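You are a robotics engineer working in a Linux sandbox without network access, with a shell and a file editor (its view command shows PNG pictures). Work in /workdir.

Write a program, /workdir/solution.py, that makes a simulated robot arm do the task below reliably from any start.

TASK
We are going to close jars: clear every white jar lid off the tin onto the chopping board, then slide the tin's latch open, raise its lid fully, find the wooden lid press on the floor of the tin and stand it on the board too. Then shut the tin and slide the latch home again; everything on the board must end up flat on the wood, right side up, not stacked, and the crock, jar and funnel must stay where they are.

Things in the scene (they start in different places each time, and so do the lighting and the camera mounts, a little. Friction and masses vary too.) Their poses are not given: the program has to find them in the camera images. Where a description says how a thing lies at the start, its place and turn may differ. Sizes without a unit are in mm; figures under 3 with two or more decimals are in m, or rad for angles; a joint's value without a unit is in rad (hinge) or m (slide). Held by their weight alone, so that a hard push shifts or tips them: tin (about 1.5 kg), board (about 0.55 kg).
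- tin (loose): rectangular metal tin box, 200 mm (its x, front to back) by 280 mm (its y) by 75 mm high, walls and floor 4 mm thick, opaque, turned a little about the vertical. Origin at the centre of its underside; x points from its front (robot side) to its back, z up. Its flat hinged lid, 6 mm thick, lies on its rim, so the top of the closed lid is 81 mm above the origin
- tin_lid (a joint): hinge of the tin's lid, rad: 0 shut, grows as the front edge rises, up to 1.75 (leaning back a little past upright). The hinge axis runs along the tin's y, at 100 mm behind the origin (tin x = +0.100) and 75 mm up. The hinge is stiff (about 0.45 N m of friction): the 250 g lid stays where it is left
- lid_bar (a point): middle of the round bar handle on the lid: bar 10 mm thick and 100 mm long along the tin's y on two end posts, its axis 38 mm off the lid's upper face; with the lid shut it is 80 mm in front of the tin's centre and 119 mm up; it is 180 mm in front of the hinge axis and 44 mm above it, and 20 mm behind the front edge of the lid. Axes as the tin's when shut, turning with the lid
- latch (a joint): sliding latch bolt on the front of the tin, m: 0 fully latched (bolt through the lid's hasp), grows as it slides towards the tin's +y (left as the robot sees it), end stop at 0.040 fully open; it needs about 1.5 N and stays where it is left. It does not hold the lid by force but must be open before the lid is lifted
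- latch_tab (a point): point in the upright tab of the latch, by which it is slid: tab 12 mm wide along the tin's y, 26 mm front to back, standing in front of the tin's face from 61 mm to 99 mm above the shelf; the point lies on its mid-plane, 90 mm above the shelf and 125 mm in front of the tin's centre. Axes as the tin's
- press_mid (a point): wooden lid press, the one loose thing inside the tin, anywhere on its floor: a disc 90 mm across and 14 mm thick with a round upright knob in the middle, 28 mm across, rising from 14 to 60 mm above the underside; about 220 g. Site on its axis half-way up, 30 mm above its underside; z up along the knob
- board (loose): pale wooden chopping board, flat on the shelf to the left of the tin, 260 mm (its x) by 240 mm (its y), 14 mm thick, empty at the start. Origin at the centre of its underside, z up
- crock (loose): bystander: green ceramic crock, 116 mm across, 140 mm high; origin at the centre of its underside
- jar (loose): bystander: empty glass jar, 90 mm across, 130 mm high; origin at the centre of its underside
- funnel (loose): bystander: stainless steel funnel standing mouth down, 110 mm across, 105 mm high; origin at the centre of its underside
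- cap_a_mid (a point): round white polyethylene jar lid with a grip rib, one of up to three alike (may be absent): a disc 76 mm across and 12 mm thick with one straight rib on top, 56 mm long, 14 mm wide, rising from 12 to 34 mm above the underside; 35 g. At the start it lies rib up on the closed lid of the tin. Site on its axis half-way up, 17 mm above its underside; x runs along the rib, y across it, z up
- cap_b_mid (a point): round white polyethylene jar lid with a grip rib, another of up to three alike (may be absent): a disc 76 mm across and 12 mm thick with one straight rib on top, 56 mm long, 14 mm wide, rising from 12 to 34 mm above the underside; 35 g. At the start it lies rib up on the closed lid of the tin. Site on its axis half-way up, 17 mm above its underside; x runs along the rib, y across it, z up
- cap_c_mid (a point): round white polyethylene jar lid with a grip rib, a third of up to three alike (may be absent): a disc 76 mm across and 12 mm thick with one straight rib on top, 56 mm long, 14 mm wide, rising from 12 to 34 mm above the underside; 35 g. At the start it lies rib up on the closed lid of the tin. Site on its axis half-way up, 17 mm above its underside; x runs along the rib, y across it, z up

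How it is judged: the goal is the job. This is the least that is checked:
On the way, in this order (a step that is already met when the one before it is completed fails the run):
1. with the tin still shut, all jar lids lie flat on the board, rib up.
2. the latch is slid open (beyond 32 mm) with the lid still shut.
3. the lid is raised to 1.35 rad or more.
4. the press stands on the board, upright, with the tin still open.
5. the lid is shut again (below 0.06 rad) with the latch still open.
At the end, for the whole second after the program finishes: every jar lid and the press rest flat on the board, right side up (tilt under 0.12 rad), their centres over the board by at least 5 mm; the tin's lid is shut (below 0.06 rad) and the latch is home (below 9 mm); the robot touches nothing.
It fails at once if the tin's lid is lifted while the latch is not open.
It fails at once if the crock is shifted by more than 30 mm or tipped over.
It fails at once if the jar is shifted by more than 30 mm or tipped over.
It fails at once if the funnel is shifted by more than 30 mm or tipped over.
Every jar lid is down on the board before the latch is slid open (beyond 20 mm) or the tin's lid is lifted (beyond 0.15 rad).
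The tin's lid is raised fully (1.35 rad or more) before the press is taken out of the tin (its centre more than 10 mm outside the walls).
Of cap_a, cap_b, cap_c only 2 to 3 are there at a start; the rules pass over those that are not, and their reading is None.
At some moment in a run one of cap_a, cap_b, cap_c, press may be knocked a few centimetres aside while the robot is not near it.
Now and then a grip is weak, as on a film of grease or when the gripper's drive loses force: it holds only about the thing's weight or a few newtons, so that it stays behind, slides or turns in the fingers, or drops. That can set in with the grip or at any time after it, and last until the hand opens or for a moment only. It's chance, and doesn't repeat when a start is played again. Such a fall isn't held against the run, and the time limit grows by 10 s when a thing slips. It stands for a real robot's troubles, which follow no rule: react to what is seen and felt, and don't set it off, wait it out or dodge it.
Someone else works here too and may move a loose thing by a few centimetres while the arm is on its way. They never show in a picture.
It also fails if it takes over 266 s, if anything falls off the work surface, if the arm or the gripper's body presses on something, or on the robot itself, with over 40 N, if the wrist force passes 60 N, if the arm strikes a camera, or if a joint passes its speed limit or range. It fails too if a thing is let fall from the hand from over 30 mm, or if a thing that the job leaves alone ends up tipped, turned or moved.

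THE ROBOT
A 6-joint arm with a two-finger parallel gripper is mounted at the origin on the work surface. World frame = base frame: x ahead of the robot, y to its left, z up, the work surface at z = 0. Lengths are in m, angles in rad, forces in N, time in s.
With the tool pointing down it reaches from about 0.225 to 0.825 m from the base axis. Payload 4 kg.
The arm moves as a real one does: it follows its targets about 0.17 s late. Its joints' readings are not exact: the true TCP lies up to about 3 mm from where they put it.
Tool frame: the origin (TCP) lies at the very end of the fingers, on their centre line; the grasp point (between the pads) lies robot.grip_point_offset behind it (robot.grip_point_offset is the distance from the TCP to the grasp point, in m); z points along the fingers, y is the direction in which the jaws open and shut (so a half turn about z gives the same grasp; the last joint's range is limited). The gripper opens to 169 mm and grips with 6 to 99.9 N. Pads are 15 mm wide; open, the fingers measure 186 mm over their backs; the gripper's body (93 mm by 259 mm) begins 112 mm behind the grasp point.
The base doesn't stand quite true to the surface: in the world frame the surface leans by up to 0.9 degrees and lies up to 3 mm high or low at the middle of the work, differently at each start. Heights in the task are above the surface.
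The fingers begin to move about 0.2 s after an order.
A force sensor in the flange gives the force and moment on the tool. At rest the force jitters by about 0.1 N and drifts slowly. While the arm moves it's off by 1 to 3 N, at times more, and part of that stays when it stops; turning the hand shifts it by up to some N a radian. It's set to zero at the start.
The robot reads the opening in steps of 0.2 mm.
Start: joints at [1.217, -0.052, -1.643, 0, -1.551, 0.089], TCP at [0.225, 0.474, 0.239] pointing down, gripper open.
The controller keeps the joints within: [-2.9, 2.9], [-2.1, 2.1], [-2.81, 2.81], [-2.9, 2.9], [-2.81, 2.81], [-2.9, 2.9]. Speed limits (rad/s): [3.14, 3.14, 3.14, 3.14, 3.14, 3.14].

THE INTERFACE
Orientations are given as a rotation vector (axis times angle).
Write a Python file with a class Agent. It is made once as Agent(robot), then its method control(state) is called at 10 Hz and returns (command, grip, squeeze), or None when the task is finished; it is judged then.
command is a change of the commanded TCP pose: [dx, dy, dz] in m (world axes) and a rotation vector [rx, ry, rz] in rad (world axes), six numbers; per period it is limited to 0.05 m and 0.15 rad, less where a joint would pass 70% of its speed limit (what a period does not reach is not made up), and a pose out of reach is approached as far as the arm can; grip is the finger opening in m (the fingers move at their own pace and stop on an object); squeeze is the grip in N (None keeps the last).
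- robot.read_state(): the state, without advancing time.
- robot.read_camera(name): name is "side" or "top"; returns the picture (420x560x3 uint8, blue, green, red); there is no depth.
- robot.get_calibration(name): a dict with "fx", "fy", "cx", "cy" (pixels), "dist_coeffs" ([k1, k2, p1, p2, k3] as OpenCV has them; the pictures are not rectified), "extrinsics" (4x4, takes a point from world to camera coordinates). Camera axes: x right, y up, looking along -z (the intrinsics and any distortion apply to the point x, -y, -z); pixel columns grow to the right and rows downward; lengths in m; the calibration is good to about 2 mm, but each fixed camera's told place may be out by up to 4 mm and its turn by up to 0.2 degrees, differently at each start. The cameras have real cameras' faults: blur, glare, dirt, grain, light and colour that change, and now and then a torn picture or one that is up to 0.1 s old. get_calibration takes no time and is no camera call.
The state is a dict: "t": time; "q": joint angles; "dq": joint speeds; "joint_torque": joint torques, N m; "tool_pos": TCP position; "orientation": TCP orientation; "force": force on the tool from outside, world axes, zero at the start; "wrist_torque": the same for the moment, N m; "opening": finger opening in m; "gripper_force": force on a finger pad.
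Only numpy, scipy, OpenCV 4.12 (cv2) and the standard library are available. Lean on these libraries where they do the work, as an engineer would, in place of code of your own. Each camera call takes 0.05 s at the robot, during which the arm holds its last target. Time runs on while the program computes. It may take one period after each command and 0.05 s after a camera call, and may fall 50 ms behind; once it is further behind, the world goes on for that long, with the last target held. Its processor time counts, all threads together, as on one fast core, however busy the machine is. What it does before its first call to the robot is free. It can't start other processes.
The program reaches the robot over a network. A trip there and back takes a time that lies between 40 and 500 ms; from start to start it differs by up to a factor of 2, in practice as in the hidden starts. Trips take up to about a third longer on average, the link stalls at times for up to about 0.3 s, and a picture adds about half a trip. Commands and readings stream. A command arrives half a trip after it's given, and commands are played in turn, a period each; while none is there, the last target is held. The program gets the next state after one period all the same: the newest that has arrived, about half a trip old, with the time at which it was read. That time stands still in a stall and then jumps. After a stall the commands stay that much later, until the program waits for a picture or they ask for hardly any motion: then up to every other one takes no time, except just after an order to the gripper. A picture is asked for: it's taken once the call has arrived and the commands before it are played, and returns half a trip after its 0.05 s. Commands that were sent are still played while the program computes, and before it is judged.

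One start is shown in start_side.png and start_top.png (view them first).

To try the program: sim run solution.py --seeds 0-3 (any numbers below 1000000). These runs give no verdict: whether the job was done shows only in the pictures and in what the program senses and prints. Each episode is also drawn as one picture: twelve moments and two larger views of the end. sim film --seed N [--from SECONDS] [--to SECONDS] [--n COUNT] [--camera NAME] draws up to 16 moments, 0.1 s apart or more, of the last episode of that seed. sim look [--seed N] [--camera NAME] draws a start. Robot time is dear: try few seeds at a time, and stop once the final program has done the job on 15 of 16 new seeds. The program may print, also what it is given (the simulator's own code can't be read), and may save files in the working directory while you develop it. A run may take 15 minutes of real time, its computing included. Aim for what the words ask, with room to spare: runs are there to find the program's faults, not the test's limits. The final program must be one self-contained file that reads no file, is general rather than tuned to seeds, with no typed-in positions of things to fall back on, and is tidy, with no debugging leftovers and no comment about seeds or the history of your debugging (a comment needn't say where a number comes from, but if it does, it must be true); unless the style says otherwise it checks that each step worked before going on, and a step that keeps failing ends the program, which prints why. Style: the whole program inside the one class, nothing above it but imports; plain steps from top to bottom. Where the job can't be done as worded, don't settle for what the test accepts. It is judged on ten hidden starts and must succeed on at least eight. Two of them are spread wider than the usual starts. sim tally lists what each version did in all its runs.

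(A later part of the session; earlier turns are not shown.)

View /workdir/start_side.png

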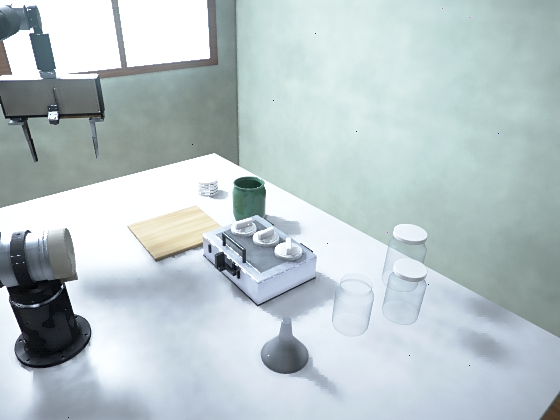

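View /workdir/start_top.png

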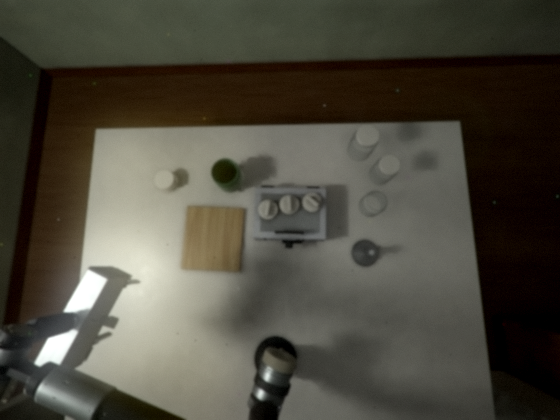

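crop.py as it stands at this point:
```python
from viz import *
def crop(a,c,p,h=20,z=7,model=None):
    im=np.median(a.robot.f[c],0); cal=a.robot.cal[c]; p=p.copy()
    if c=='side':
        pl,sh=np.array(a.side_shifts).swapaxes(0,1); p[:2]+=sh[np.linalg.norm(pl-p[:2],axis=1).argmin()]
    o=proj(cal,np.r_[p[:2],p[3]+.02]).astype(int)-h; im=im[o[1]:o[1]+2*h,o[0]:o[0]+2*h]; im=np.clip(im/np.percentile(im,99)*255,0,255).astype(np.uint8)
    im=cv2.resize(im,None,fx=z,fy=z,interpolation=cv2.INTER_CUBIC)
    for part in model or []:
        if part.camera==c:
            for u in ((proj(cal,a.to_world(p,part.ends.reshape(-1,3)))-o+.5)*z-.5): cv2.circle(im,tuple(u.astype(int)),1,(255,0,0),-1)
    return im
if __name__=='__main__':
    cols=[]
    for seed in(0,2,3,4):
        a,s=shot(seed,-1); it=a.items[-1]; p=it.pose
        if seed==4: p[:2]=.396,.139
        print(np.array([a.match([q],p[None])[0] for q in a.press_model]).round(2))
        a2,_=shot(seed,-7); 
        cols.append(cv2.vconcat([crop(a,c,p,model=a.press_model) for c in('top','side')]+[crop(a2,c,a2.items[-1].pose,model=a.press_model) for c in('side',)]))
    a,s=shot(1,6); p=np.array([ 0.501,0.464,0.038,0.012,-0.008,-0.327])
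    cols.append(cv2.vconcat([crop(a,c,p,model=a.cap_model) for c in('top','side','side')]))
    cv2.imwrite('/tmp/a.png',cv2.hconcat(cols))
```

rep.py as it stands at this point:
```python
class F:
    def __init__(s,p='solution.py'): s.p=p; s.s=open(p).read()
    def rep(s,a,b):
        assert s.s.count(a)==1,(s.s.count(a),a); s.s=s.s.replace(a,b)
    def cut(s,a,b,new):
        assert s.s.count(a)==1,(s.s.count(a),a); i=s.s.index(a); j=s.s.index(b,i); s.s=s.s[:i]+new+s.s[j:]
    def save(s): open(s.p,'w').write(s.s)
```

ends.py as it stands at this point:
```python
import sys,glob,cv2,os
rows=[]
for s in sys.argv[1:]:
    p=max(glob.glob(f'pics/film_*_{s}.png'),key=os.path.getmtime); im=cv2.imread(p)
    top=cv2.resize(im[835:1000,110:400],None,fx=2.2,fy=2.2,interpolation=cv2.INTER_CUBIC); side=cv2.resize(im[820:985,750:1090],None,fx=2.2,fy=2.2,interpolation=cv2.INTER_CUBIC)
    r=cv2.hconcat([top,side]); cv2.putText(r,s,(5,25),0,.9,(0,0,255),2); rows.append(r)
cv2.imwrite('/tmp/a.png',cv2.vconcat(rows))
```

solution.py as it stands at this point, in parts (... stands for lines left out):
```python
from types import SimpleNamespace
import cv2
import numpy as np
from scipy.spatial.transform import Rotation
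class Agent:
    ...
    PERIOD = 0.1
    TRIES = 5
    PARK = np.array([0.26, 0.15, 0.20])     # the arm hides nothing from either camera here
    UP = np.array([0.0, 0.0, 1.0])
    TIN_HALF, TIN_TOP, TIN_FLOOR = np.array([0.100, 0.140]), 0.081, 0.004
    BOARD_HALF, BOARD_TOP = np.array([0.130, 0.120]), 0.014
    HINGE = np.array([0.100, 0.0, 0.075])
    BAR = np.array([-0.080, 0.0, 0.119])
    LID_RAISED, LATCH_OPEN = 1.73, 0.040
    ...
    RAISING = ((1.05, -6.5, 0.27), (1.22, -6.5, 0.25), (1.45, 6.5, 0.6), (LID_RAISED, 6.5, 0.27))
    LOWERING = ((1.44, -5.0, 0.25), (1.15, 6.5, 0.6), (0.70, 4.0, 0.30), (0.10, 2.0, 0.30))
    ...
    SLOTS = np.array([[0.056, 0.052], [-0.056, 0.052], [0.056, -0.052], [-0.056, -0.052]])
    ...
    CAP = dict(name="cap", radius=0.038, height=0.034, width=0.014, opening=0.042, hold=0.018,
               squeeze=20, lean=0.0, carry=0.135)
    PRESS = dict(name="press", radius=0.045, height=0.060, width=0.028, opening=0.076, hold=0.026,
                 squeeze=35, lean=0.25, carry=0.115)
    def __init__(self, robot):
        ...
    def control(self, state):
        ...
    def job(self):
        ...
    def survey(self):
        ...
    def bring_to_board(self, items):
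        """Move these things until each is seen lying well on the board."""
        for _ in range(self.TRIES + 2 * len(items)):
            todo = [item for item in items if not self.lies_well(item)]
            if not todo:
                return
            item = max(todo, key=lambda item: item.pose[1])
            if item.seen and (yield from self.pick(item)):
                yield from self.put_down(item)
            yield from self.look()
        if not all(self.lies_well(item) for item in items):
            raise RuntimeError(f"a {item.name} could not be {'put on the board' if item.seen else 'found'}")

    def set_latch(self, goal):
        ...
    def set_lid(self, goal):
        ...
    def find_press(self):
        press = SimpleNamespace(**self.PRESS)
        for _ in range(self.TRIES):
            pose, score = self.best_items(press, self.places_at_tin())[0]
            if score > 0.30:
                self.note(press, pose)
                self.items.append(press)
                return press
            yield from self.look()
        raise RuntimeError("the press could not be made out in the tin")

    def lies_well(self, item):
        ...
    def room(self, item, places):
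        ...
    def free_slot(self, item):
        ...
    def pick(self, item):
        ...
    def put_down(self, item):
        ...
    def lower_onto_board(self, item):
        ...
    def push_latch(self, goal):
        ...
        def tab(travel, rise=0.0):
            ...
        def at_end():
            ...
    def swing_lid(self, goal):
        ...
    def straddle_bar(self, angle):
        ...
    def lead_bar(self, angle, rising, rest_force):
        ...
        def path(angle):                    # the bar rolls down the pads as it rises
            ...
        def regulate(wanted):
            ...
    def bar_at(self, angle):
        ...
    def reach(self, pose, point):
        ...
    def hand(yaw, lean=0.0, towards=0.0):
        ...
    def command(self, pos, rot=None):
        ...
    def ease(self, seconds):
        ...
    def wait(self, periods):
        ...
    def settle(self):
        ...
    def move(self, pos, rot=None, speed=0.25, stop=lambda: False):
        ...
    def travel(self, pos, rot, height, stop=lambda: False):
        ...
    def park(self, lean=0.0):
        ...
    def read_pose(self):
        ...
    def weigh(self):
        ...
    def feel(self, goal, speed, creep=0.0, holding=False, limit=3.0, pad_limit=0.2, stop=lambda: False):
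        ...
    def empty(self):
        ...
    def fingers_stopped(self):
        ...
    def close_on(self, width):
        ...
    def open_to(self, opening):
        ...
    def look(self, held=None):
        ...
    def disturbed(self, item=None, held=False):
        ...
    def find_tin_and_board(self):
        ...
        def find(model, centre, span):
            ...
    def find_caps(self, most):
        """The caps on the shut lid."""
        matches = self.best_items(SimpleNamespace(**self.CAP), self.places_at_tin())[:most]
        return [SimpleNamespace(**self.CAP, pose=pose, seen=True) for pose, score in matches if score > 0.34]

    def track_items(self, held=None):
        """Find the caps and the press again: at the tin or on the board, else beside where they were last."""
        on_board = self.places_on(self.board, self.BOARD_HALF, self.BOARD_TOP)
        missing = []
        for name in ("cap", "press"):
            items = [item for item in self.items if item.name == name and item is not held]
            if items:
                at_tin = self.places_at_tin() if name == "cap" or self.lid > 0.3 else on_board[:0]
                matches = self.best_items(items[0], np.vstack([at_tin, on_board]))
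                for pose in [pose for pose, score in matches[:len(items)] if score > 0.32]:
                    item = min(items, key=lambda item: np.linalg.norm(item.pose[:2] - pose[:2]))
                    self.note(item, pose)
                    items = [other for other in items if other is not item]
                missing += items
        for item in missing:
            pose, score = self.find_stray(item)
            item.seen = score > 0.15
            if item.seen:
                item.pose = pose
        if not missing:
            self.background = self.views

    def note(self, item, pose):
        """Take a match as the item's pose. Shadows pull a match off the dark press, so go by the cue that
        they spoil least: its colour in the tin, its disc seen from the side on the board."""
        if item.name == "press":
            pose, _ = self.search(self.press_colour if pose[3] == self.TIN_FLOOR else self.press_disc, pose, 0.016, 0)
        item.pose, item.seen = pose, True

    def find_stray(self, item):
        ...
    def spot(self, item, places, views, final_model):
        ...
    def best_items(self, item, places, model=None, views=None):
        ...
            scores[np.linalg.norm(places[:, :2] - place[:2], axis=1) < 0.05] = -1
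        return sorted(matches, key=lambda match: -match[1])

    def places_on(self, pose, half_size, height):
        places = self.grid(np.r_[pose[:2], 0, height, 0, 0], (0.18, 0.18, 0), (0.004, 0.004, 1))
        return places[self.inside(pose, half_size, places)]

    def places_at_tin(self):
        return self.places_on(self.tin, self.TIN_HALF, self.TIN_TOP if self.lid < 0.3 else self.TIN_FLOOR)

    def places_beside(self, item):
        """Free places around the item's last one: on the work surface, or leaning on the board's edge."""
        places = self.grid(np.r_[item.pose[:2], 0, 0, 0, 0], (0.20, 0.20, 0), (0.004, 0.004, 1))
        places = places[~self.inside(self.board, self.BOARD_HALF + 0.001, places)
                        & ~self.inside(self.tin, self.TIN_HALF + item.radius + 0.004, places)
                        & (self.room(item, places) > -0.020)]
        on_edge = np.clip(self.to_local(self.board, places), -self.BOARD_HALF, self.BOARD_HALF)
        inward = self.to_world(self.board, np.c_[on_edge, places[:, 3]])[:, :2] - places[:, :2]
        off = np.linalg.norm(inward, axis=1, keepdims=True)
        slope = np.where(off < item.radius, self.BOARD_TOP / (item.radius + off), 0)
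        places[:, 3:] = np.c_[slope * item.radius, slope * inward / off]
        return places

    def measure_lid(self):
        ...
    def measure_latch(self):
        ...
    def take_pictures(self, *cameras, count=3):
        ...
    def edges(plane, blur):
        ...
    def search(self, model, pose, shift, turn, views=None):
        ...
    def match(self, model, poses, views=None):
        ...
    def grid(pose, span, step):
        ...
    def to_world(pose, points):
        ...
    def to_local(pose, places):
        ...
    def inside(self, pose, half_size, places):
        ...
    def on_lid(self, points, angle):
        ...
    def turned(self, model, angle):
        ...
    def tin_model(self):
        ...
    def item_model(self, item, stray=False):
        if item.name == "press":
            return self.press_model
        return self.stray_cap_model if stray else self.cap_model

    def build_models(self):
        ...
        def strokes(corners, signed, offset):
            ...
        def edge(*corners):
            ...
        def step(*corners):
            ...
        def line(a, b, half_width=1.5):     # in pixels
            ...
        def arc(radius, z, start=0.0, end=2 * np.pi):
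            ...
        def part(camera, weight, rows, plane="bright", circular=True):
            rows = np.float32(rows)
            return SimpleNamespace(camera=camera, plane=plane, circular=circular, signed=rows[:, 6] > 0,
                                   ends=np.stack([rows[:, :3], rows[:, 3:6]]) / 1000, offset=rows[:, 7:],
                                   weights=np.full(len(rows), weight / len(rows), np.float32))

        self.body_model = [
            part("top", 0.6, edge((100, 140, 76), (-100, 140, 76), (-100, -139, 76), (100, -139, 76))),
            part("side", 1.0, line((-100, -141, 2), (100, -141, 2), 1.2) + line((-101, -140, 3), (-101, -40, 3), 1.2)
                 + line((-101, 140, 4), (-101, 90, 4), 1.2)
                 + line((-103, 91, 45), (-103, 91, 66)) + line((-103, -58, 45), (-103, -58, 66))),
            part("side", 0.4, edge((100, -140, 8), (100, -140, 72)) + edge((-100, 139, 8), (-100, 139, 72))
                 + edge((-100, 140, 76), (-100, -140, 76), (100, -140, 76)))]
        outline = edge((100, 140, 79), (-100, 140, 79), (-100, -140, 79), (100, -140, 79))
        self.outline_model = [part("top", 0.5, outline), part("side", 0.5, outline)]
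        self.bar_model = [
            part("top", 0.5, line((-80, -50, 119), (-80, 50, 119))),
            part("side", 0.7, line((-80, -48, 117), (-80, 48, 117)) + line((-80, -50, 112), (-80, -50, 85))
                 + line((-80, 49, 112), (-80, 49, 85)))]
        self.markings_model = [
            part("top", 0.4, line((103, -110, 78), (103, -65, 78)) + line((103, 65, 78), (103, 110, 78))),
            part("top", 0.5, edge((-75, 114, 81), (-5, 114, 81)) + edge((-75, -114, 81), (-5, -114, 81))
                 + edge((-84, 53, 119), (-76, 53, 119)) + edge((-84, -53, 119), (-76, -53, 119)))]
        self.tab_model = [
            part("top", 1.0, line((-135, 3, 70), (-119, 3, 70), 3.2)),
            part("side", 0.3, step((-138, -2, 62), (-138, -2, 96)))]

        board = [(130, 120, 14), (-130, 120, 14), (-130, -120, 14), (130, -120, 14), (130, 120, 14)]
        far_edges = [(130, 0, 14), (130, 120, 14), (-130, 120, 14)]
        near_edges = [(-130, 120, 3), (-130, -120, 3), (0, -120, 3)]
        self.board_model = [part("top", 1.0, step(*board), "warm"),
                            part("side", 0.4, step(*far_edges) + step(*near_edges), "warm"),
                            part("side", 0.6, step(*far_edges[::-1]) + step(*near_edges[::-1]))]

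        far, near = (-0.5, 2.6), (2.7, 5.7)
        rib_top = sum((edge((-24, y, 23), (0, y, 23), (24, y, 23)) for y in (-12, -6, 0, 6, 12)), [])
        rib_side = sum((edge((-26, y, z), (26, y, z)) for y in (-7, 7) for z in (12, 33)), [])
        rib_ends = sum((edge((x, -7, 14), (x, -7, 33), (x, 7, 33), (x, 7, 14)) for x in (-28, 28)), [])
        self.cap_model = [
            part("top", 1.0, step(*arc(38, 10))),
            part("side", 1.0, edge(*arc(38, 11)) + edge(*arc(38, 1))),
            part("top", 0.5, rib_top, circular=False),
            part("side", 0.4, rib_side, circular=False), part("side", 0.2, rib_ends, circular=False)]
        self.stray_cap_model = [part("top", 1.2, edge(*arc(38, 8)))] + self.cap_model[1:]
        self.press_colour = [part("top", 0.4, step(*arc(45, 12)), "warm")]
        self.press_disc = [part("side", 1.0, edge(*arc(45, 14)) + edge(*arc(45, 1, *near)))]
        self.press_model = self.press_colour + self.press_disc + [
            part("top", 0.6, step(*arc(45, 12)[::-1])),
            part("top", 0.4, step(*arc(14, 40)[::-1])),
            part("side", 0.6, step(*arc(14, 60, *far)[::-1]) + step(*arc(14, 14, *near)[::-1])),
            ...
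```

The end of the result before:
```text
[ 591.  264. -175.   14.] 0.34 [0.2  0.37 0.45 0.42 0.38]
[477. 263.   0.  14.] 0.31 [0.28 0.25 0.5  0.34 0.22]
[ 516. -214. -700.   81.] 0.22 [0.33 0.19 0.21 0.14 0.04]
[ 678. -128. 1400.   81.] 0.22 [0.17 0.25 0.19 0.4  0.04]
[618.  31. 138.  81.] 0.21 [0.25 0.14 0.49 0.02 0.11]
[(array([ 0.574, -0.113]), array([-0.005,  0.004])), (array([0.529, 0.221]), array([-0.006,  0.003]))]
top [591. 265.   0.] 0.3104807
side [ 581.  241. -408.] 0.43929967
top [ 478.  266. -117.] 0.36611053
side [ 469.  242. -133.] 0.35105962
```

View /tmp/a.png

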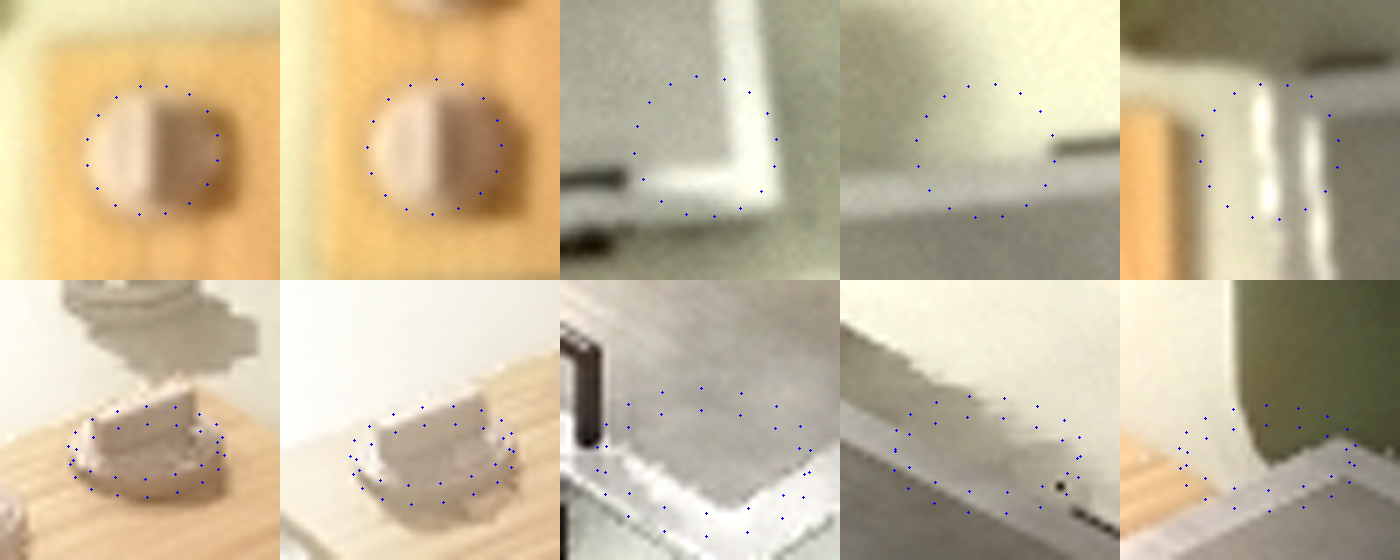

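```bash
cd /workdir && cat off.py | head -30; cat > t14.py <<'EOF'
from crop import *
import glob,re
from types import SimpleNamespace as NS
def warm(a):
    m=a.cap_model[0]; return NS(**{**vars(m),'plane':'warm','ends':m.ends[::-1].copy()})
def W(m,k): return NS(**{**vars(m),'weights':m.weights*k})
for seed in [0,2,3,32,33,35,38,39,40,41,43,44,45,46,47,48,49,51,103]:
    try: d=pickle.load(open(f'runs/r{seed}.pkl','rb'))
    except Exception: continue
    ks=[k for k,s in enumerate(d['shots']) if s['kind']=='look']
    o=[]
    for k in ks[-1],ks[len(ks)//2]:
        a,s=shot(seed,k,d=d); it=NS(**a.CAP); n=sum(i.name=='cap' and (i.pose[3]==.014 or seed==103) for i in a.items)
        on=a.places_on(a.board,a.BOARD_HALF,a.BOARD_TOP); M=a.cap_model
        if not n: continue
        for nm,m in (('old',M),('+w',M+[warm(a)]),('w',[W(warm(a),1.5)]+M[1:])):
            r=a.best_items(it,on,m); o.append('%s %.2f/%.2f'%(nm,r[n-1][1],r[n][1]))
        o.append('tin %.2f'%a.best_items(it,a.places_at_tin())[0][1])
        if a.items[-1].name=='press' and a.items[-1].pose[3]==.014:
            r=a.best_items(a.items[-1],on); o.append('P %.2f/%.2f'%(r[0][1],r[1][1]))
        o.append('|')
    print(seed,*o)
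EOF
python3 t14.py
```

```text
import importlib,solution,time
from lib import *
from solution import Agent
np.set_printoptions(linewidth=220,suppress=True,precision=3)
class Fake:
    def __init__(s,cal,frames): s.cal=cal; s.set(frames)
    def set(s,frames): s.f={c:[im for k,im in frames if k==c] for c in('top','side')}; s.n={'top':0,'side':0}
    def get_calibration(s,c): return s.cal[c]
    def read_camera(s,c): s.n[c]+=1; return s.f[c][-s.n[c]%len(s.f[c])]
def start(i):
    d=load(i); a=Agent(Fake(d['cal'],[(c,im) for c in d['im'] for im in d['im'][c]])); a.take_pictures('top','side',count=2); return a
three={4,9,10,12,13,21,22,23,24,25,26}
if __name__=='__main__':
  from types import SimpleNamespace as NS
  for i in range(32):
    a=start(i); t=time.process_time(); ok=a.find_tin_and_board(); t1=time.process_time()
    pl=a.grid(a.tin,(.16,.16,0),(.004,.004,1)); pl=pl[a.inside(a.tin,a.TIN_HALF,pl)]
    b=a.best_items(NS(**a.CAP),pl,4); t2=time.process_time(); lid=a.measure_lid()
    j,js=a.search(a.tin_model(),a.tin,.012,.04)
    print(i,ok,a.tin[:3],((j-a.tin)*1e3)[:3].round(),round(js,2),a.board[:3],[(s*1e3).round() for _,s in a.side_shifts],lid,round(a.latch*1e3),2+(i in three),np.array([s for _,s in b]).round(2),'%.1f %.1f'%(t1-t,t2-t1))
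0 old 0.45/0.24 +w 0.48/0.15 w 0.48/0.23 tin 0.21 P 0.52/0.28 | old 0.46/0.23 +w 0.49/0.14 w 0.50/0.17 tin 0.26 |
2 old 0.36/0.24 +w 0.44/0.21 w 0.50/0.21 tin 0.25 P 0.55/0.21 | old 0.34/0.19 +w 0.43/0.14 w 0.49/0.22 tin 0.26 |
3
32 old 0.44/0.24 +w 0.47/0.20 w 0.51/0.20 tin 0.24 P 0.58/0.33 | old 0.45/0.20 +w 0.48/0.13 w 0.53/0.19 tin 0.29 |
33 old 0.47/0.22 +w 0.53/0.17 w 0.53/0.19 tin 0.18 P 0.60/0.29 | old 0.48/0.19 +w 0.54/0.14 w 0.54/0.15 tin 0.20 |
35 old 0.49/0.22 +w 0.54/0.18 w 0.54/0.19 tin 0.28 P 0.56/0.37 | old 0.48/0.27 +w 0.53/0.16 w 0.54/0.18 tin 0.26 |
38 old 0.44/0.23 +w 0.51/0.16 w 0.53/0.15 tin 0.23 P 0.55/0.35 | old 0.44/0.23 +w 0.50/0.15 w 0.53/0.15 tin 0.17 |
39 old 0.49/0.21 +w 0.51/0.13 w 0.46/0.18 tin 0.21 P 0.54/0.29 | old 0.52/0.21 +w 0.51/0.13 w 0.47/0.13 tin 0.24 |
40 old 0.46/0.27 +w 0.51/0.18 w 0.52/0.20 tin 0.24 P 0.59/0.23 | old 0.46/0.21 +w 0.52/0.14 w 0.52/0.16 tin 0.23 |
41 old 0.45/0.25 +w 0.47/0.17 w 0.48/0.21 tin 0.25 P 0.52/0.29 | old 0.47/0.20 +w 0.49/0.18 w 0.51/0.21 tin 0.29 |
43 old 0.43/0.23 +w 0.49/0.24 w 0.54/0.22 tin 0.25 P 0.58/0.35 | old 0.44/0.23 +w 0.51/0.16 w 0.54/0.19 tin 0.27 |
44 old 0.45/0.26 +w 0.50/0.19 w 0.53/0.27 tin 0.21 P 0.48/0.26 | old 0.47/0.24 +w 0.51/0.15 w 0.53/0.20 tin 0.26 |
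45 old 0.45/0.24 +w 0.41/0.19 w 0.36/0.20 tin 0.24 P 0.61/0.24 | old 0.45/0.23 +w 0.42/0.17 w 0.37/0.21 tin 0.27 |
46 old 0.34/0.26 +w 0.40/0.15 w 0.47/0.20 tin 0.28 P 0.44/0.31 | old 0.33/0.26 +w 0.39/0.19 w 0.47/0.20 tin 0.24 |
47 old 0.44/0.27 +w 0.50/0.17 w 0.50/0.18 tin 0.26 P 0.48/0.24 | old 0.44/0.23 +w 0.50/0.12 w 0.50/0.14 tin 0.25 |
48
49 old 0.45/0.23 +w 0.51/0.16 w 0.54/0.21 tin 0.25 P 0.56/0.37 | old 0.46/0.22 +w 0.52/0.17 w 0.54/0.23 tin 0.23 |
51 old 0.43/0.28 +w 0.49/0.23 w 0.54/0.26 tin 0.27 P 0.56/0.16 | old 0.45/0.23 +w 0.50/0.17 w 0.55/0.23 tin 0.20 |
103 old 0.31/0.20 +w 0.38/0.17 w 0.44/0.16 tin 0.29 | old 0.31/0.19 +w 0.38/0.17 w 0.44/0.16 tin 0.30 |
```

```bash
cd /workdir && cat > t15.py <<'EOF'
from crop import *
from types import SimpleNamespace as NS
T=[];Fa=[]
for i in range(32):
    a=start(i); a.find_tin_and_board(); r=a.best_items(NS(**a.CAP),a.places_at_tin()); n=2+(i in three); T.append((r[n-1][1],i)); Fa.append((r[n][1],i,*(a.to_local(a.tin,r[n][0])*1e3).round()))
for seed in [32,33,35,38,39,40,41,42,43,44,45,46,47,48,49,50,51,52,103]:
    d=pickle.load(open(f'runs/r{seed}.pkl','rb'))
    for k,s in enumerate(d['shots']):
        if s['kind']=='glance' or s['after']['lid']>.2: continue
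        a,s=shot(seed,k,d=d); n=sum(i.pose[3]==.081 and i.seen and not h for i,h in zip(a.items,s.get('held',[0]*4)))
        if seed in(34,48): continue
        r=a.best_items(NS(**a.CAP),a.places_at_tin())
        if n: T.append((r[n-1][1],seed,k))
        Fa.append((r[n][1],seed,k,*(a.to_local(a.tin,r[n][0])*1e3).round()))
print(len(T),[tuple(np.round(x,2).tolist()) for x in sorted(T)[:12]]); print(len(Fa),[tuple(np.round(x,2).tolist()) for x in sorted(Fa)[::-1][:20]])
EOF
python3 t15.py
```

```text
109 [(0.38, 103.0, 7.0), (0.39, 44.0, 0.0), (0.39, 50.0, 0.0), (0.4, 103.0, 5.0), (0.4, 50.0, 4.0), (0.4, 50.0, 3.0), (0.4, 50.0, 8.0), (0.4, 18.0), (0.41, 50.0, 6.0), (0.41, 0.0), (0.42, 32.0, 0.0), (0.42, 35.0, 10.0)]
181 [(0.33, 46.0, 3.0, -70.0, -96.0), (0.33, 46.0, 0.0, -68.0, -98.0), (0.31, 42.0, 8.0, -74.0, 1.0), (0.31, 32.0, 0.0, -74.0, -16.0), (0.31, 42.0, 0.0, -72.0, -99.0), (0.31, 42.0, 6.0, -70.0, -101.0), (0.31, 42.0, 5.0, -70.0, -100.0), (0.31, 42.0, 3.0, -71.0, -100.0), (0.31, 42.0, 10.0, -74.0, 1.0), (0.31, 42.0, 9.0, -70.0, -102.0), (0.31, 42.0, 7.0, -71.0, -100.0), (0.3, 42.0, 12.0, -70.0, -102.0), (0.3, 42.0, 13.0, -71.0, -97.0), (0.3, 42.0, 11.0, -72.0, -99.0), (0.3, 32.0, 3.0, -75.0, -15.0), (0.3, 41.0, 10.0, -75.0, 6.0), (0.3, 103.0, 12.0, -74.0, -1.0), (0.29, 103.0, 0.0, -64.0, -95.0), (0.29, 41.0, 17.0, -74.0, 6.0), (0.29, 103.0, 15.0, -75.0, -2.0)]
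```

```bash
cd /workdir && cp solution.py v7.py && python3 - <<'EOF'
from rep import F
f=F()
f.cut('''        matches = self.best_items(SimpleNamespace(**self.CAP), self.places_at_tin())[:most]''','''        for item in missing:''','''        matches = self.matches_at_tin(SimpleNamespace(**self.CAP))[:most]
        return [SimpleNamespace(**self.CAP, pose=pose, seen=True) for pose, score in matches if score > self.SURE]

    def track_items(self, held=None):
        """Find the caps and the press again: at the tin or on the board, else beside where they were last."""
        missing = []
        for name in ("cap", "press"):
            items = [item for item in self.items if item.name == name and item is not held]
            if items:
                matches = self.matches_at_tin(items[0]) + self.matches_on_board(items[0])
                for pose, score in sorted(matches, key=lambda match: -match[1])[:len(items)]:
                    if score > self.SURE:
                        item = min(items, key=lambda item: np.linalg.norm(item.pose[:2] - pose[:2]))
                        self.note(item, pose)
                        items = [other for other in items if other is not item]
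                missing += items
''')
f.rep('''    def note(self, item, pose):''','''    def matches_at_tin(self, item):
        """Of a cap on the shut lid, or of the press in the open tin."""
        if item.name == "press":
            return self.best_items(item, self.places_on(self.tin, self.TIN_HALF, self.TIN_FLOOR)) * (self.lid > 0.3)
        if self.lid > 0.3:
            return []
        matches = []
        for pose, score in self.best_items(item, self.places_on(self.tin, self.TIN_HALF, self.TIN_TOP)):
            at_front = self.to_local(self.tin, pose)[0] < -0.055    # the bar and the markings look a little like one
            matches.append((pose, score - 0.06 * at_front))
        return sorted(matches, key=lambda match: -match[1])

    def matches_on_board(self, item):
        places = self.places_on(self.board, self.BOARD_HALF, self.BOARD_TOP)
        if item.name == "press":
            return self.best_items(item, places[self.room(item, places) > -0.030])
        return self.best_items(item, places, self.cap_model + self.cap_colour)

    def note(self, item, pose):''')
f.rep('''        if item.name == "press":
            return self.best_items(item, self.places_on(self.tin, self.TIN_HALF, self.TIN_FLOOR)) * (self.lid > 0.3)
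        if self.lid > 0.3:
            return []
''','''        if (item.name == "press") != (self.lid > 0.3):
            return []
        if item.name == "press":
            return self.best_items(item, self.places_on(self.tin, self.TIN_HALF, self.TIN_FLOOR))
''')
f.cut("    def places_at_tin(self):","    def places_beside","")
f.rep('''            pose, score = self.best_items(press, self.places_at_tin())[0]
            if score > 0.30:''','''            pose, score = self.matches_at_tin(press)[0]
            if score > self.SURE:''')
f.rep('''    TRIES = 5
''','''    TRIES = 5
    SURE = 0.31                             # the least score of a match to be believed
''')
f.rep('''        self.stray_cap_model =''','''        self.cap_colour = [part("top", 1.0, step(*arc(38, 10)[::-1]), "warm")]      # against the wood
        self.stray_cap_model =''')
f.save()
EOF
awk 'length>120' solution.py
sed -i 's/a.best_items(NS(\*\*a.CAP),a.places_at_tin())/a.matches_at_tin(NS(**a.CAP))/g' t15.py
cat >> t15.py <<'EOF'
T=[];Fa=[];PT=[];PF=[];IT=[];IF=[];EF=[]
for seed in [32,33,35,38,39,40,41,43,44,46,47,49,51,103]:
    d=pickle.load(open(f'runs/r{seed}.pkl','rb')); first=True
    for k,s in enumerate(d['shots']):
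        if s['kind']!='look' or any(s.get('held',[])): continue
        a,s=shot(seed,k,d=d); n=sum(i.name=='cap' and (i.pose[3]==.014 or seed==103 and not i.seen) for i in a.items)
        r=a.matches_on_board(a.items[0])
        if n: T.append((r[n-1][1],seed,k))
        Fa.append((r[n][1],seed,k))
        P=a.items[-1]
        if P.name=='press' and P.pose[3]==.014:
            r=a.matches_on_board(P); PT.append((r[0][1],seed,k)); PF.append((r[1][1],seed,k))
            if a.lid>1.5: EF.append((a.matches_at_tin(P)[0][1],seed,k))
        elif a.lid>1.5:
            r=a.matches_at_tin(NS(**a.PRESS)); IT.append((r[0][1],seed,k))
f=lambda X:[tuple(np.round(x,2).tolist()) for x in X[:7]]
for n,X,rev in(('capT',T,0),('capF',Fa,1),('pressT',PT,0),('pressF',PF,1),('inT',IT,0),('emptyF',EF,1)): print(n,f(sorted(X,reverse=bool(rev))))
EOF
python3 t15.py
```

```text
109 [(0.38, 103.0, 7.0), (0.39, 44.0, 0.0), (0.39, 50.0, 0.0), (0.4, 103.0, 5.0), (0.4, 50.0, 4.0), (0.4, 50.0, 3.0), (0.4, 50.0, 8.0), (0.4, 18.0), (0.41, 50.0, 6.0), (0.41, 0.0), (0.42, 32.0, 0.0), (0.42, 35.0, 10.0)]
181 [(0.28, 46.0, 28.0, 44.0, 148.0), (0.28, 47.0, 17.0, -41.0, 139.0), (0.28, 35.0, 24.0, -47.0, 145.0), (0.28, 51.0, 21.0, -39.0, 147.0), (0.27, 47.0, 24.0, -47.0, 139.0), (0.27, 46.0, 3.0, -70.0, -96.0), (0.27, 47.0, 11.0, 24.0, 143.0), (0.27, 46.0, 13.0, 61.0, 62.0), (0.27, 28.0, -15.0, -34.0), (0.27, 46.0, 0.0, -68.0, -98.0), (0.27, 47.0, 9.0, 25.0, 144.0), (0.27, 2.0, 103.0, 20.0), (0.27, 46.0, 9.0, 53.0, 148.0), (0.27, 46.0, 26.0, 42.0, 146.0), (0.27, 51.0, 23.0, -41.0, 148.0), (0.26, 32.0, 8.0, 107.0, 90.0), (0.26, 40.0, 0.0, 61.0, -39.0), (0.26, 47.0, 26.0, -46.0, 137.0), (0.26, 43.0, 15.0, 105.0, 83.0), (0.26, 46.0, 6.0, 59.0, 70.0)]
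capT [(0.37, 33.0, 8.0), (0.38, 103.0, 16.0), (0.38, 103.0, 14.0), (0.38, 103.0, 10.0), (0.38, 103.0, 15.0), (0.38, 103.0, 13.0), (0.38, 103.0, 12.0)]
capF [(0.24, 43.0, 24.0), (0.23, 51.0, 23.0), (0.23, 51.0, 21.0), (0.23, 46.0, 26.0), (0.23, 43.0, 22.0), (0.22, 51.0, 19.0), (0.22, 32.0, 13.0)]
pressT [(0.42, 46.0, 26.0), (0.43, 46.0, 24.0), (0.44, 46.0, 28.0), (0.48, 44.0, 24.0), (0.48, 44.0, 22.0), (0.48, 44.0, 20.0), (0.48, 47.0, 26.0)]
pressF [(0.38, 49.0, 20.0), (0.37, 49.0, 18.0), (0.37, 49.0, 22.0), (0.37, 35.0, 24.0), (0.36, 35.0, 20.0), (0.36, 38.0, 18.0), (0.36, 35.0, 22.0)]
inT [(0.44, 46.0, 15.0), (0.47, 44.0, 17.0), (0.47, 44.0, 15.0), (0.47, 44.0, 13.0), (0.54, 49.0, 15.0), (0.54, 41.0, 12.0), (0.58, 33.0, 14.0)]
emptyF [(0.26, 44.0, 20.0), (0.25, 32.0, 13.0), (0.25, 40.0, 18.0), (0.23, 41.0, 15.0), (0.23, 46.0, 24.0), (0.22, 39.0, 16.0), (0.22, 35.0, 20.0)]
```

```bash
cd /workdir && cat > t16.py <<'EOF'
from crop import *
from types import SimpleNamespace as NS
for seed in [32,33,35,38,39,40,41,43,44,46,47,49,51]:
    d=pickle.load(open(f'runs/r{seed}.pkl','rb'))
    k=[k for k,s in enumerate(d['shots']) if s['kind']=='look' and s['after']['lid']>1.55][0]
    a,s=shot(seed,k,d=d); P=NS(**a.PRESS); r=a.matches_on_board(P)[0]
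    a2,_=shot(seed,-1,d=d); r2=a2.matches_on_board(a2.items[-1])
    print(seed,'none %.2f'%r[1],(a.to_local(a.board,r[0])*1e3).round(),np.array([a.match([m],r[0][None])[0] for m in a.press_model]).round(2),'true %.2f'%r2[0][1],np.array([a2.match([m],r2[0][0][None])[0] for m in a.press_model]).round(2),'2nd %.2f'%r2[1][1],((r2[1][0]-r2[0][0])[:2]*1e3).round())
EOF
python3 t16.py
```

```text
32 none 0.17 [-85.  16.] [0.03 0.26 0.01 0.22 0.38 0.02] true 0.58 [0.38 0.56 0.59 0.31 0.7  0.82] 2nd 0.33 [-21. -41.]
33 none 0.13 [-94. -21.] [ 0.16  0.27  0.05  0.04  0.26 -0.18] true 0.60 [0.58 0.52 0.61 0.53 0.65 0.79] 2nd 0.29 [-20. -39.]
35 none 0.20 [-94.  14.] [0.09 0.3  0.21 0.08 0.34 0.03] true 0.56 [0.47 0.54 0.36 0.7  0.48 0.91] 2nd 0.37 [-20. -40.]
38 none 0.23 [21. 17.] [0.05 0.19 0.17 0.44 0.31 0.24] true 0.55 [0.57 0.46 0.6  0.49 0.43 0.83] 2nd 0.35 [-22. -37.]
39 none 0.20 [-90.   8.] [ 0.04  0.25  0.13  0.14  0.5  -0.01] true 0.54 [0.38 0.43 0.46 0.65 0.61 0.8 ] 2nd 0.29 [-21. -40.]
40 none 0.16 [69. -5.] [-0.15  0.28 -0.11  0.26  0.55 -0.04] true 0.59 [0.4  0.54 0.56 0.5  0.71 0.81] 2nd 0.23 [-19. -37.]
41 none 0.17 [-90.   2.] [ 0.07  0.24  0.06 -0.05  0.38  0.17] true 0.52 [0.21 0.55 0.53 0.2  0.62 0.82] 2nd 0.29 [-21. -40.]
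43 none 0.19 [ 36. -98.] [-0.05  0.28  0.16  0.12  0.5  -0.05] true 0.58 [0.53 0.55 0.65 0.33 0.55 0.86] 2nd 0.35 [-22. -39.]
44 none 0.21 [-85. -84.] [ 0.29  0.4   0.15 -0.04  0.28 -0.08] true 0.48 [0.12 0.41 0.52 0.5  0.44 0.85] 2nd 0.26 [-12. -37.]
46 none 0.20 [-83. -89.] [ 0.34  0.37  0.15  0.02  0.19 -0.  ] true 0.44 [0.06 0.37 0.54 0.34 0.48 0.8 ] 2nd 0.31 [-17. -33.]
47 none 0.17 [-89.  13.] [0.12 0.2  0.04 0.26 0.27 0.09] true 0.48 [0.3  0.42 0.35 0.54 0.59 0.77] 2nd 0.24 [-17. -45.]
49 none 0.27 [-88.   8.] [0.09 0.33 0.04 0.48 0.39 0.29] true 0.56 [0.32 0.52 0.39 0.65 0.64 0.85] 2nd 0.37 [-21. -44.]
51 none 0.17 [-45. -83.] [ 0.08  0.29  0.09  0.05  0.44 -0.16] true 0.56 [0.47 0.47 0.43 0.58 0.74 0.75] 2nd 0.16 [-137.  -25.]
```

```bash
cd /workdir && md5sum solution.py; sim run solution.py --seeds 103-106 | sed 's/(forces smoothed[^)]*)//'; python3 ends.py 103 104 105 106
```

View /tmp/a.png

```text
6e0857d7baeb618c937ed7be83a850c1  solution.py
seed 103: ran (160.2 s, 5.67 s of it while the program computed)
  peaks : {'wrist_N': 12.71, 'joint_speed': 0.53}; upsets: ['board was moved 18 mm at 11.7 s', 'cap_c knocked at 18.8 s']
  printed:
    Done.
seed 104: ran (186.92 s, 6.56 s of it while the program computed)
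  peaks : {'wrist_N': 12.75, 'joint_speed': 0.51}; upsets: ['cap_a knocked at 23.3 s']
  printed:
    Done.
seed 105: ran (193.36 s, 6.42 s of it while the program computed)
  peaks : {'wrist_N': 12.29, 'joint_speed': 0.46}; upsets: ['board was moved 29 mm at 12.9 s', 'cap_b knocked at 23.4 s']
  printed:
    Done.
seed 106: ran (188.34 s, 9.07 s of it while the program computed)
  peaks : {'wrist_N': 19.31, 'joint_speed': 0.26}; upsets: ['cap_b knocked at 36.2 s']
  printed:
    Stopped: a cap could not be put on the board.
seed 103 drawn, picture: /workdir/pics/film_93_103.png
seed 104 drawn, picture: /workdir/pics/film_93_104.png
seed 105 drawn, picture: /workdir/pics/film_93_105.png
seed 106 drawn, picture: /workdir/pics/film_93_106.png
4 run
```

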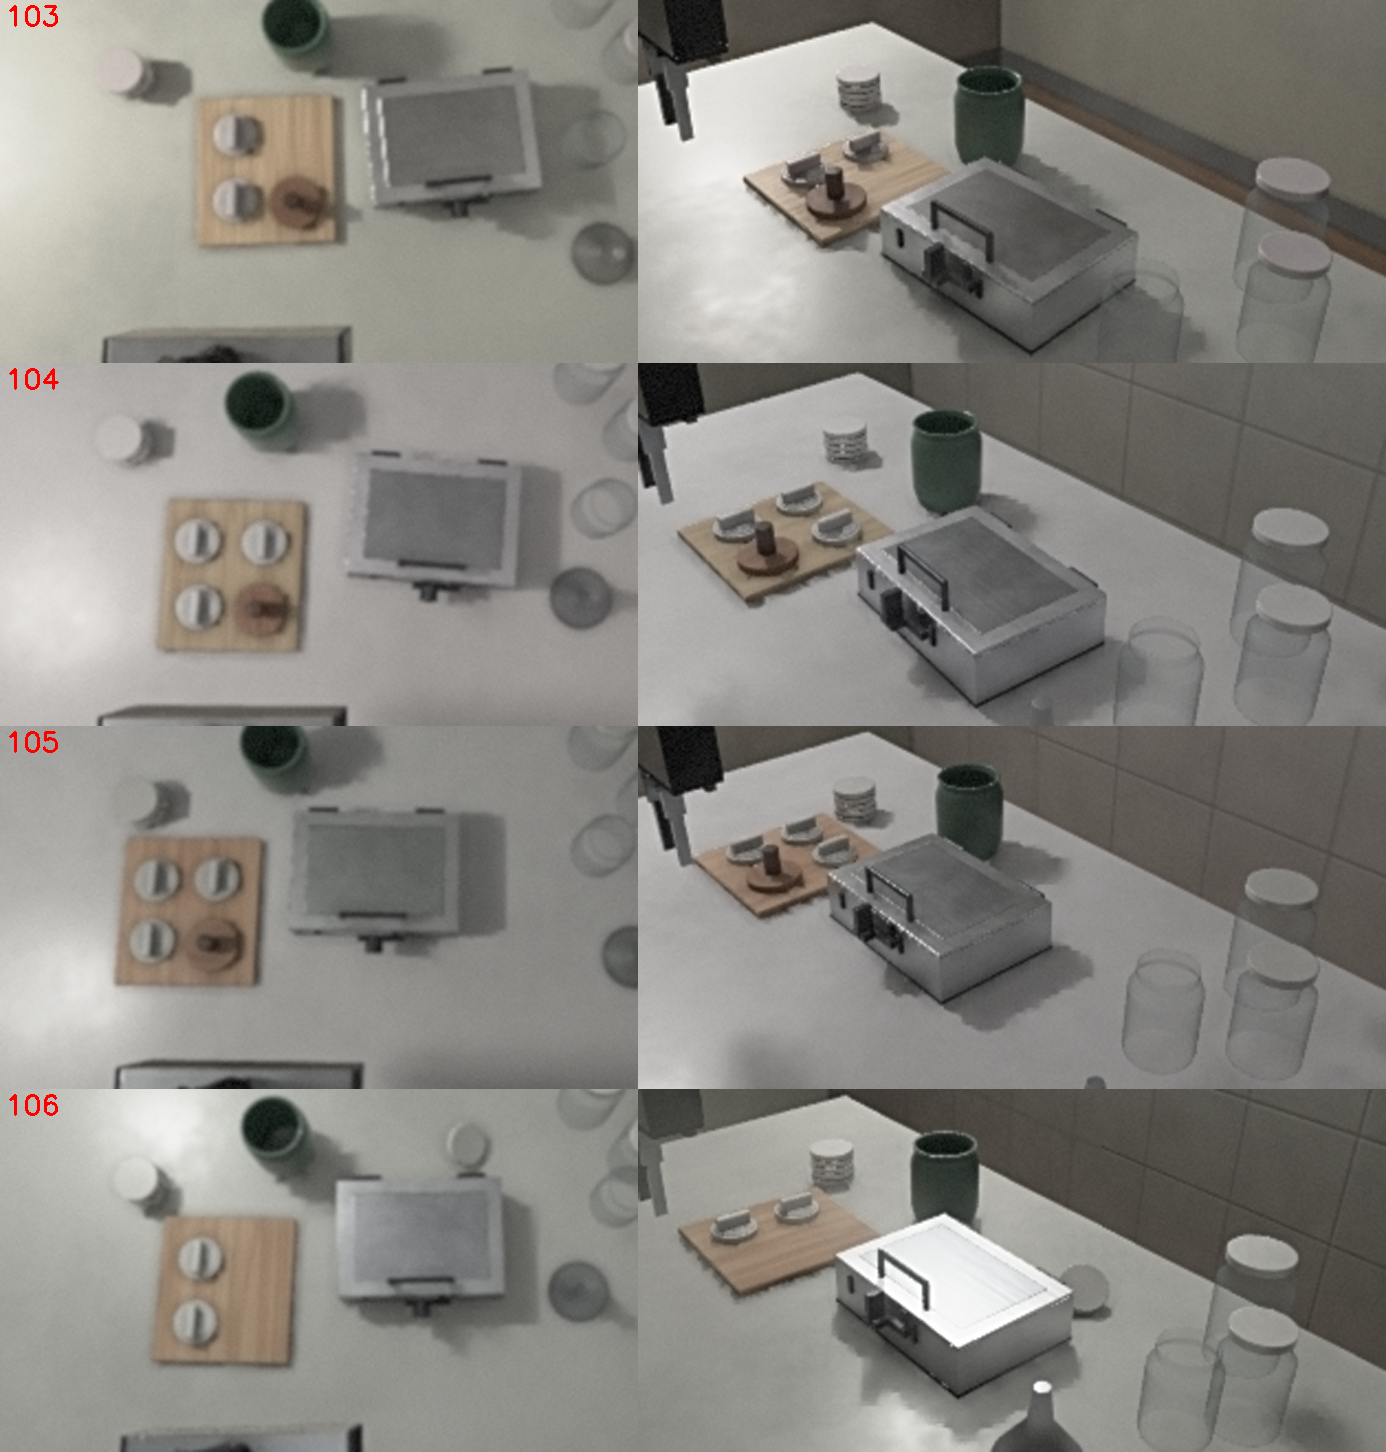

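```bash
cd /workdir && sim film --seed 106 --from 35.9 --to 37.4 --n 16 --camera side; ls -t pics | head -2
```

View /workdir/pics/film_93_106.png

```text
picture: /workdir/pics/part_1_106.png
part_1_106.png
film_93_106.png
```

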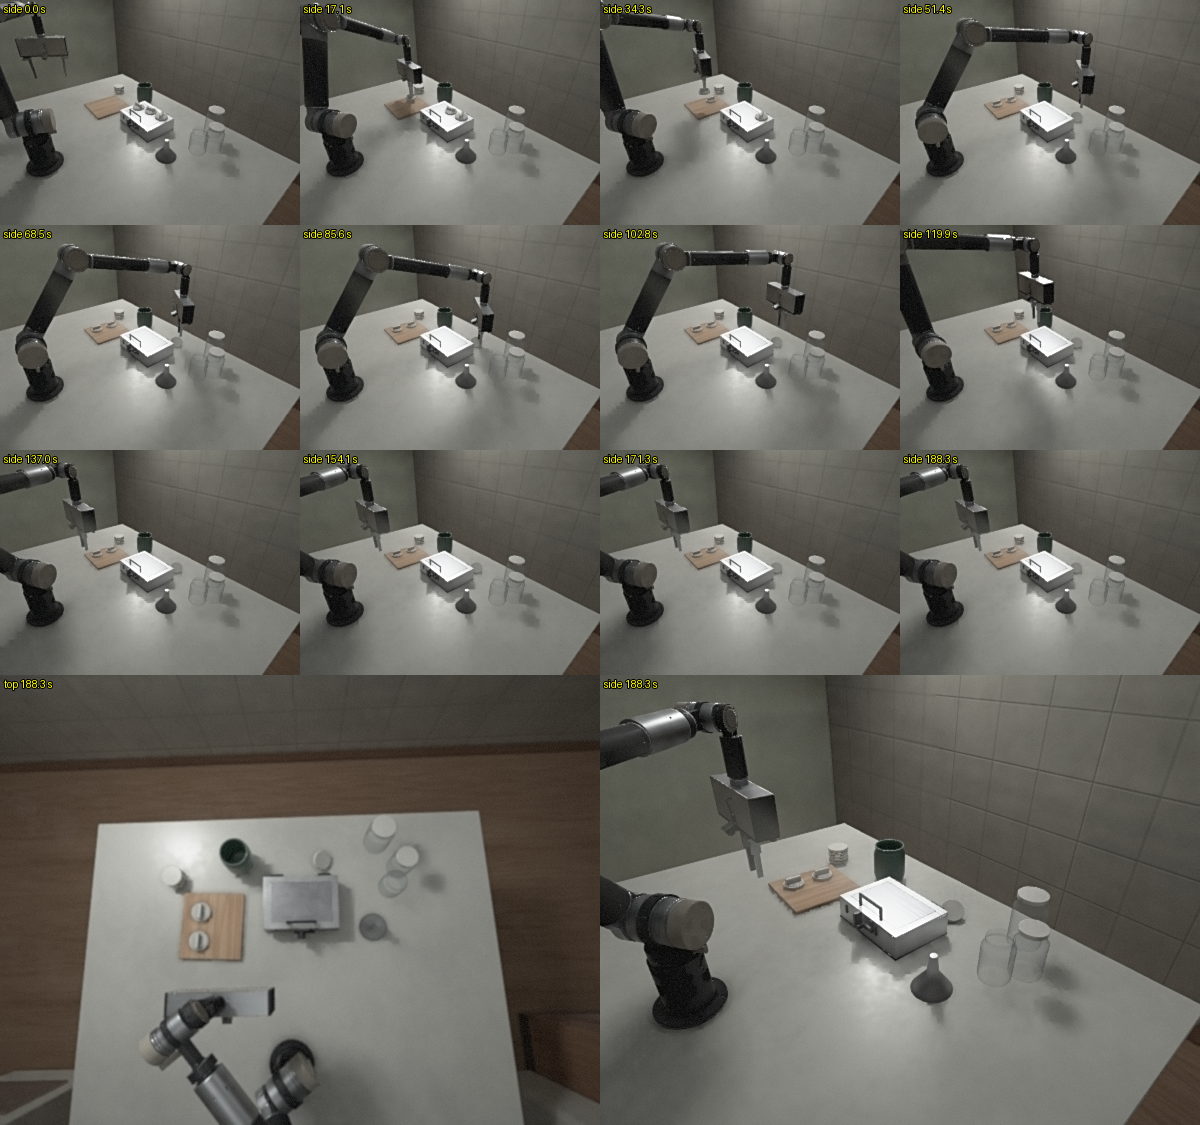

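```bash
cd /workdir && python3 - <<'EOF'
from rep import F
f=F()
f.rep('''            item = max(todo, key=lambda item: item.pose[1])
''','''            item = min(todo, key=lambda item: min(self.TIN_HALF - abs(self.to_local(self.tin, item.pose))))
''')
f.rep('''        """Move these things until each is seen lying well on the board."""''','''        """Move these things, those likeliest to fall off the tin first, until each is seen lying well on the board."""''')
f.save()
EOF
awk 'length>120' solution.py; md5sum solution.py; sim run solution.py --seeds 107-110 | sed 's/(forces smoothed[^)]*)//'; python3 ends.py 107 108 109 110
```

View /tmp/a.png

```text
98aff2b64aee7e1014cc6ee61a45dda0  solution.py
seed 107: ran (176.6 s, 5.92 s of it while the program computed)
  peaks : {'wrist_N': 11.62, 'joint_speed': 0.5}; upsets: ['cap_b knocked at 41.2 s']
  printed:
    Done.
seed 108: ran (180.83 s, 6.42 s of it while the program computed)
  peaks : {'wrist_N': 12.29, 'joint_speed': 0.53}; upsets: ['board was moved 27 mm at 4.6 s', 'cap_b knocked at 47.6 s']
  printed:
    Done.
seed 109: ran (155.25 s, 5.13 s of it while the program computed)
  peaks : {'wrist_N': 12.45, 'joint_speed': 0.45}
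  printed:
    Done.
seed 110: ran (200.43 s, 6.59 s of it while the program computed)
  peaks : {'wrist_N': 12.64, 'joint_speed': 0.51}; upsets: ['cap_c knocked at 41.6 s']
  printed:
    Done.
seed 107 drawn, picture: /workdir/pics/film_97_107.png
seed 108 drawn, picture: /workdir/pics/film_97_108.png
seed 109 drawn, picture: /workdir/pics/film_97_109.png
seed 110 drawn, picture: /workdir/pics/film_97_110.png
4 run
```

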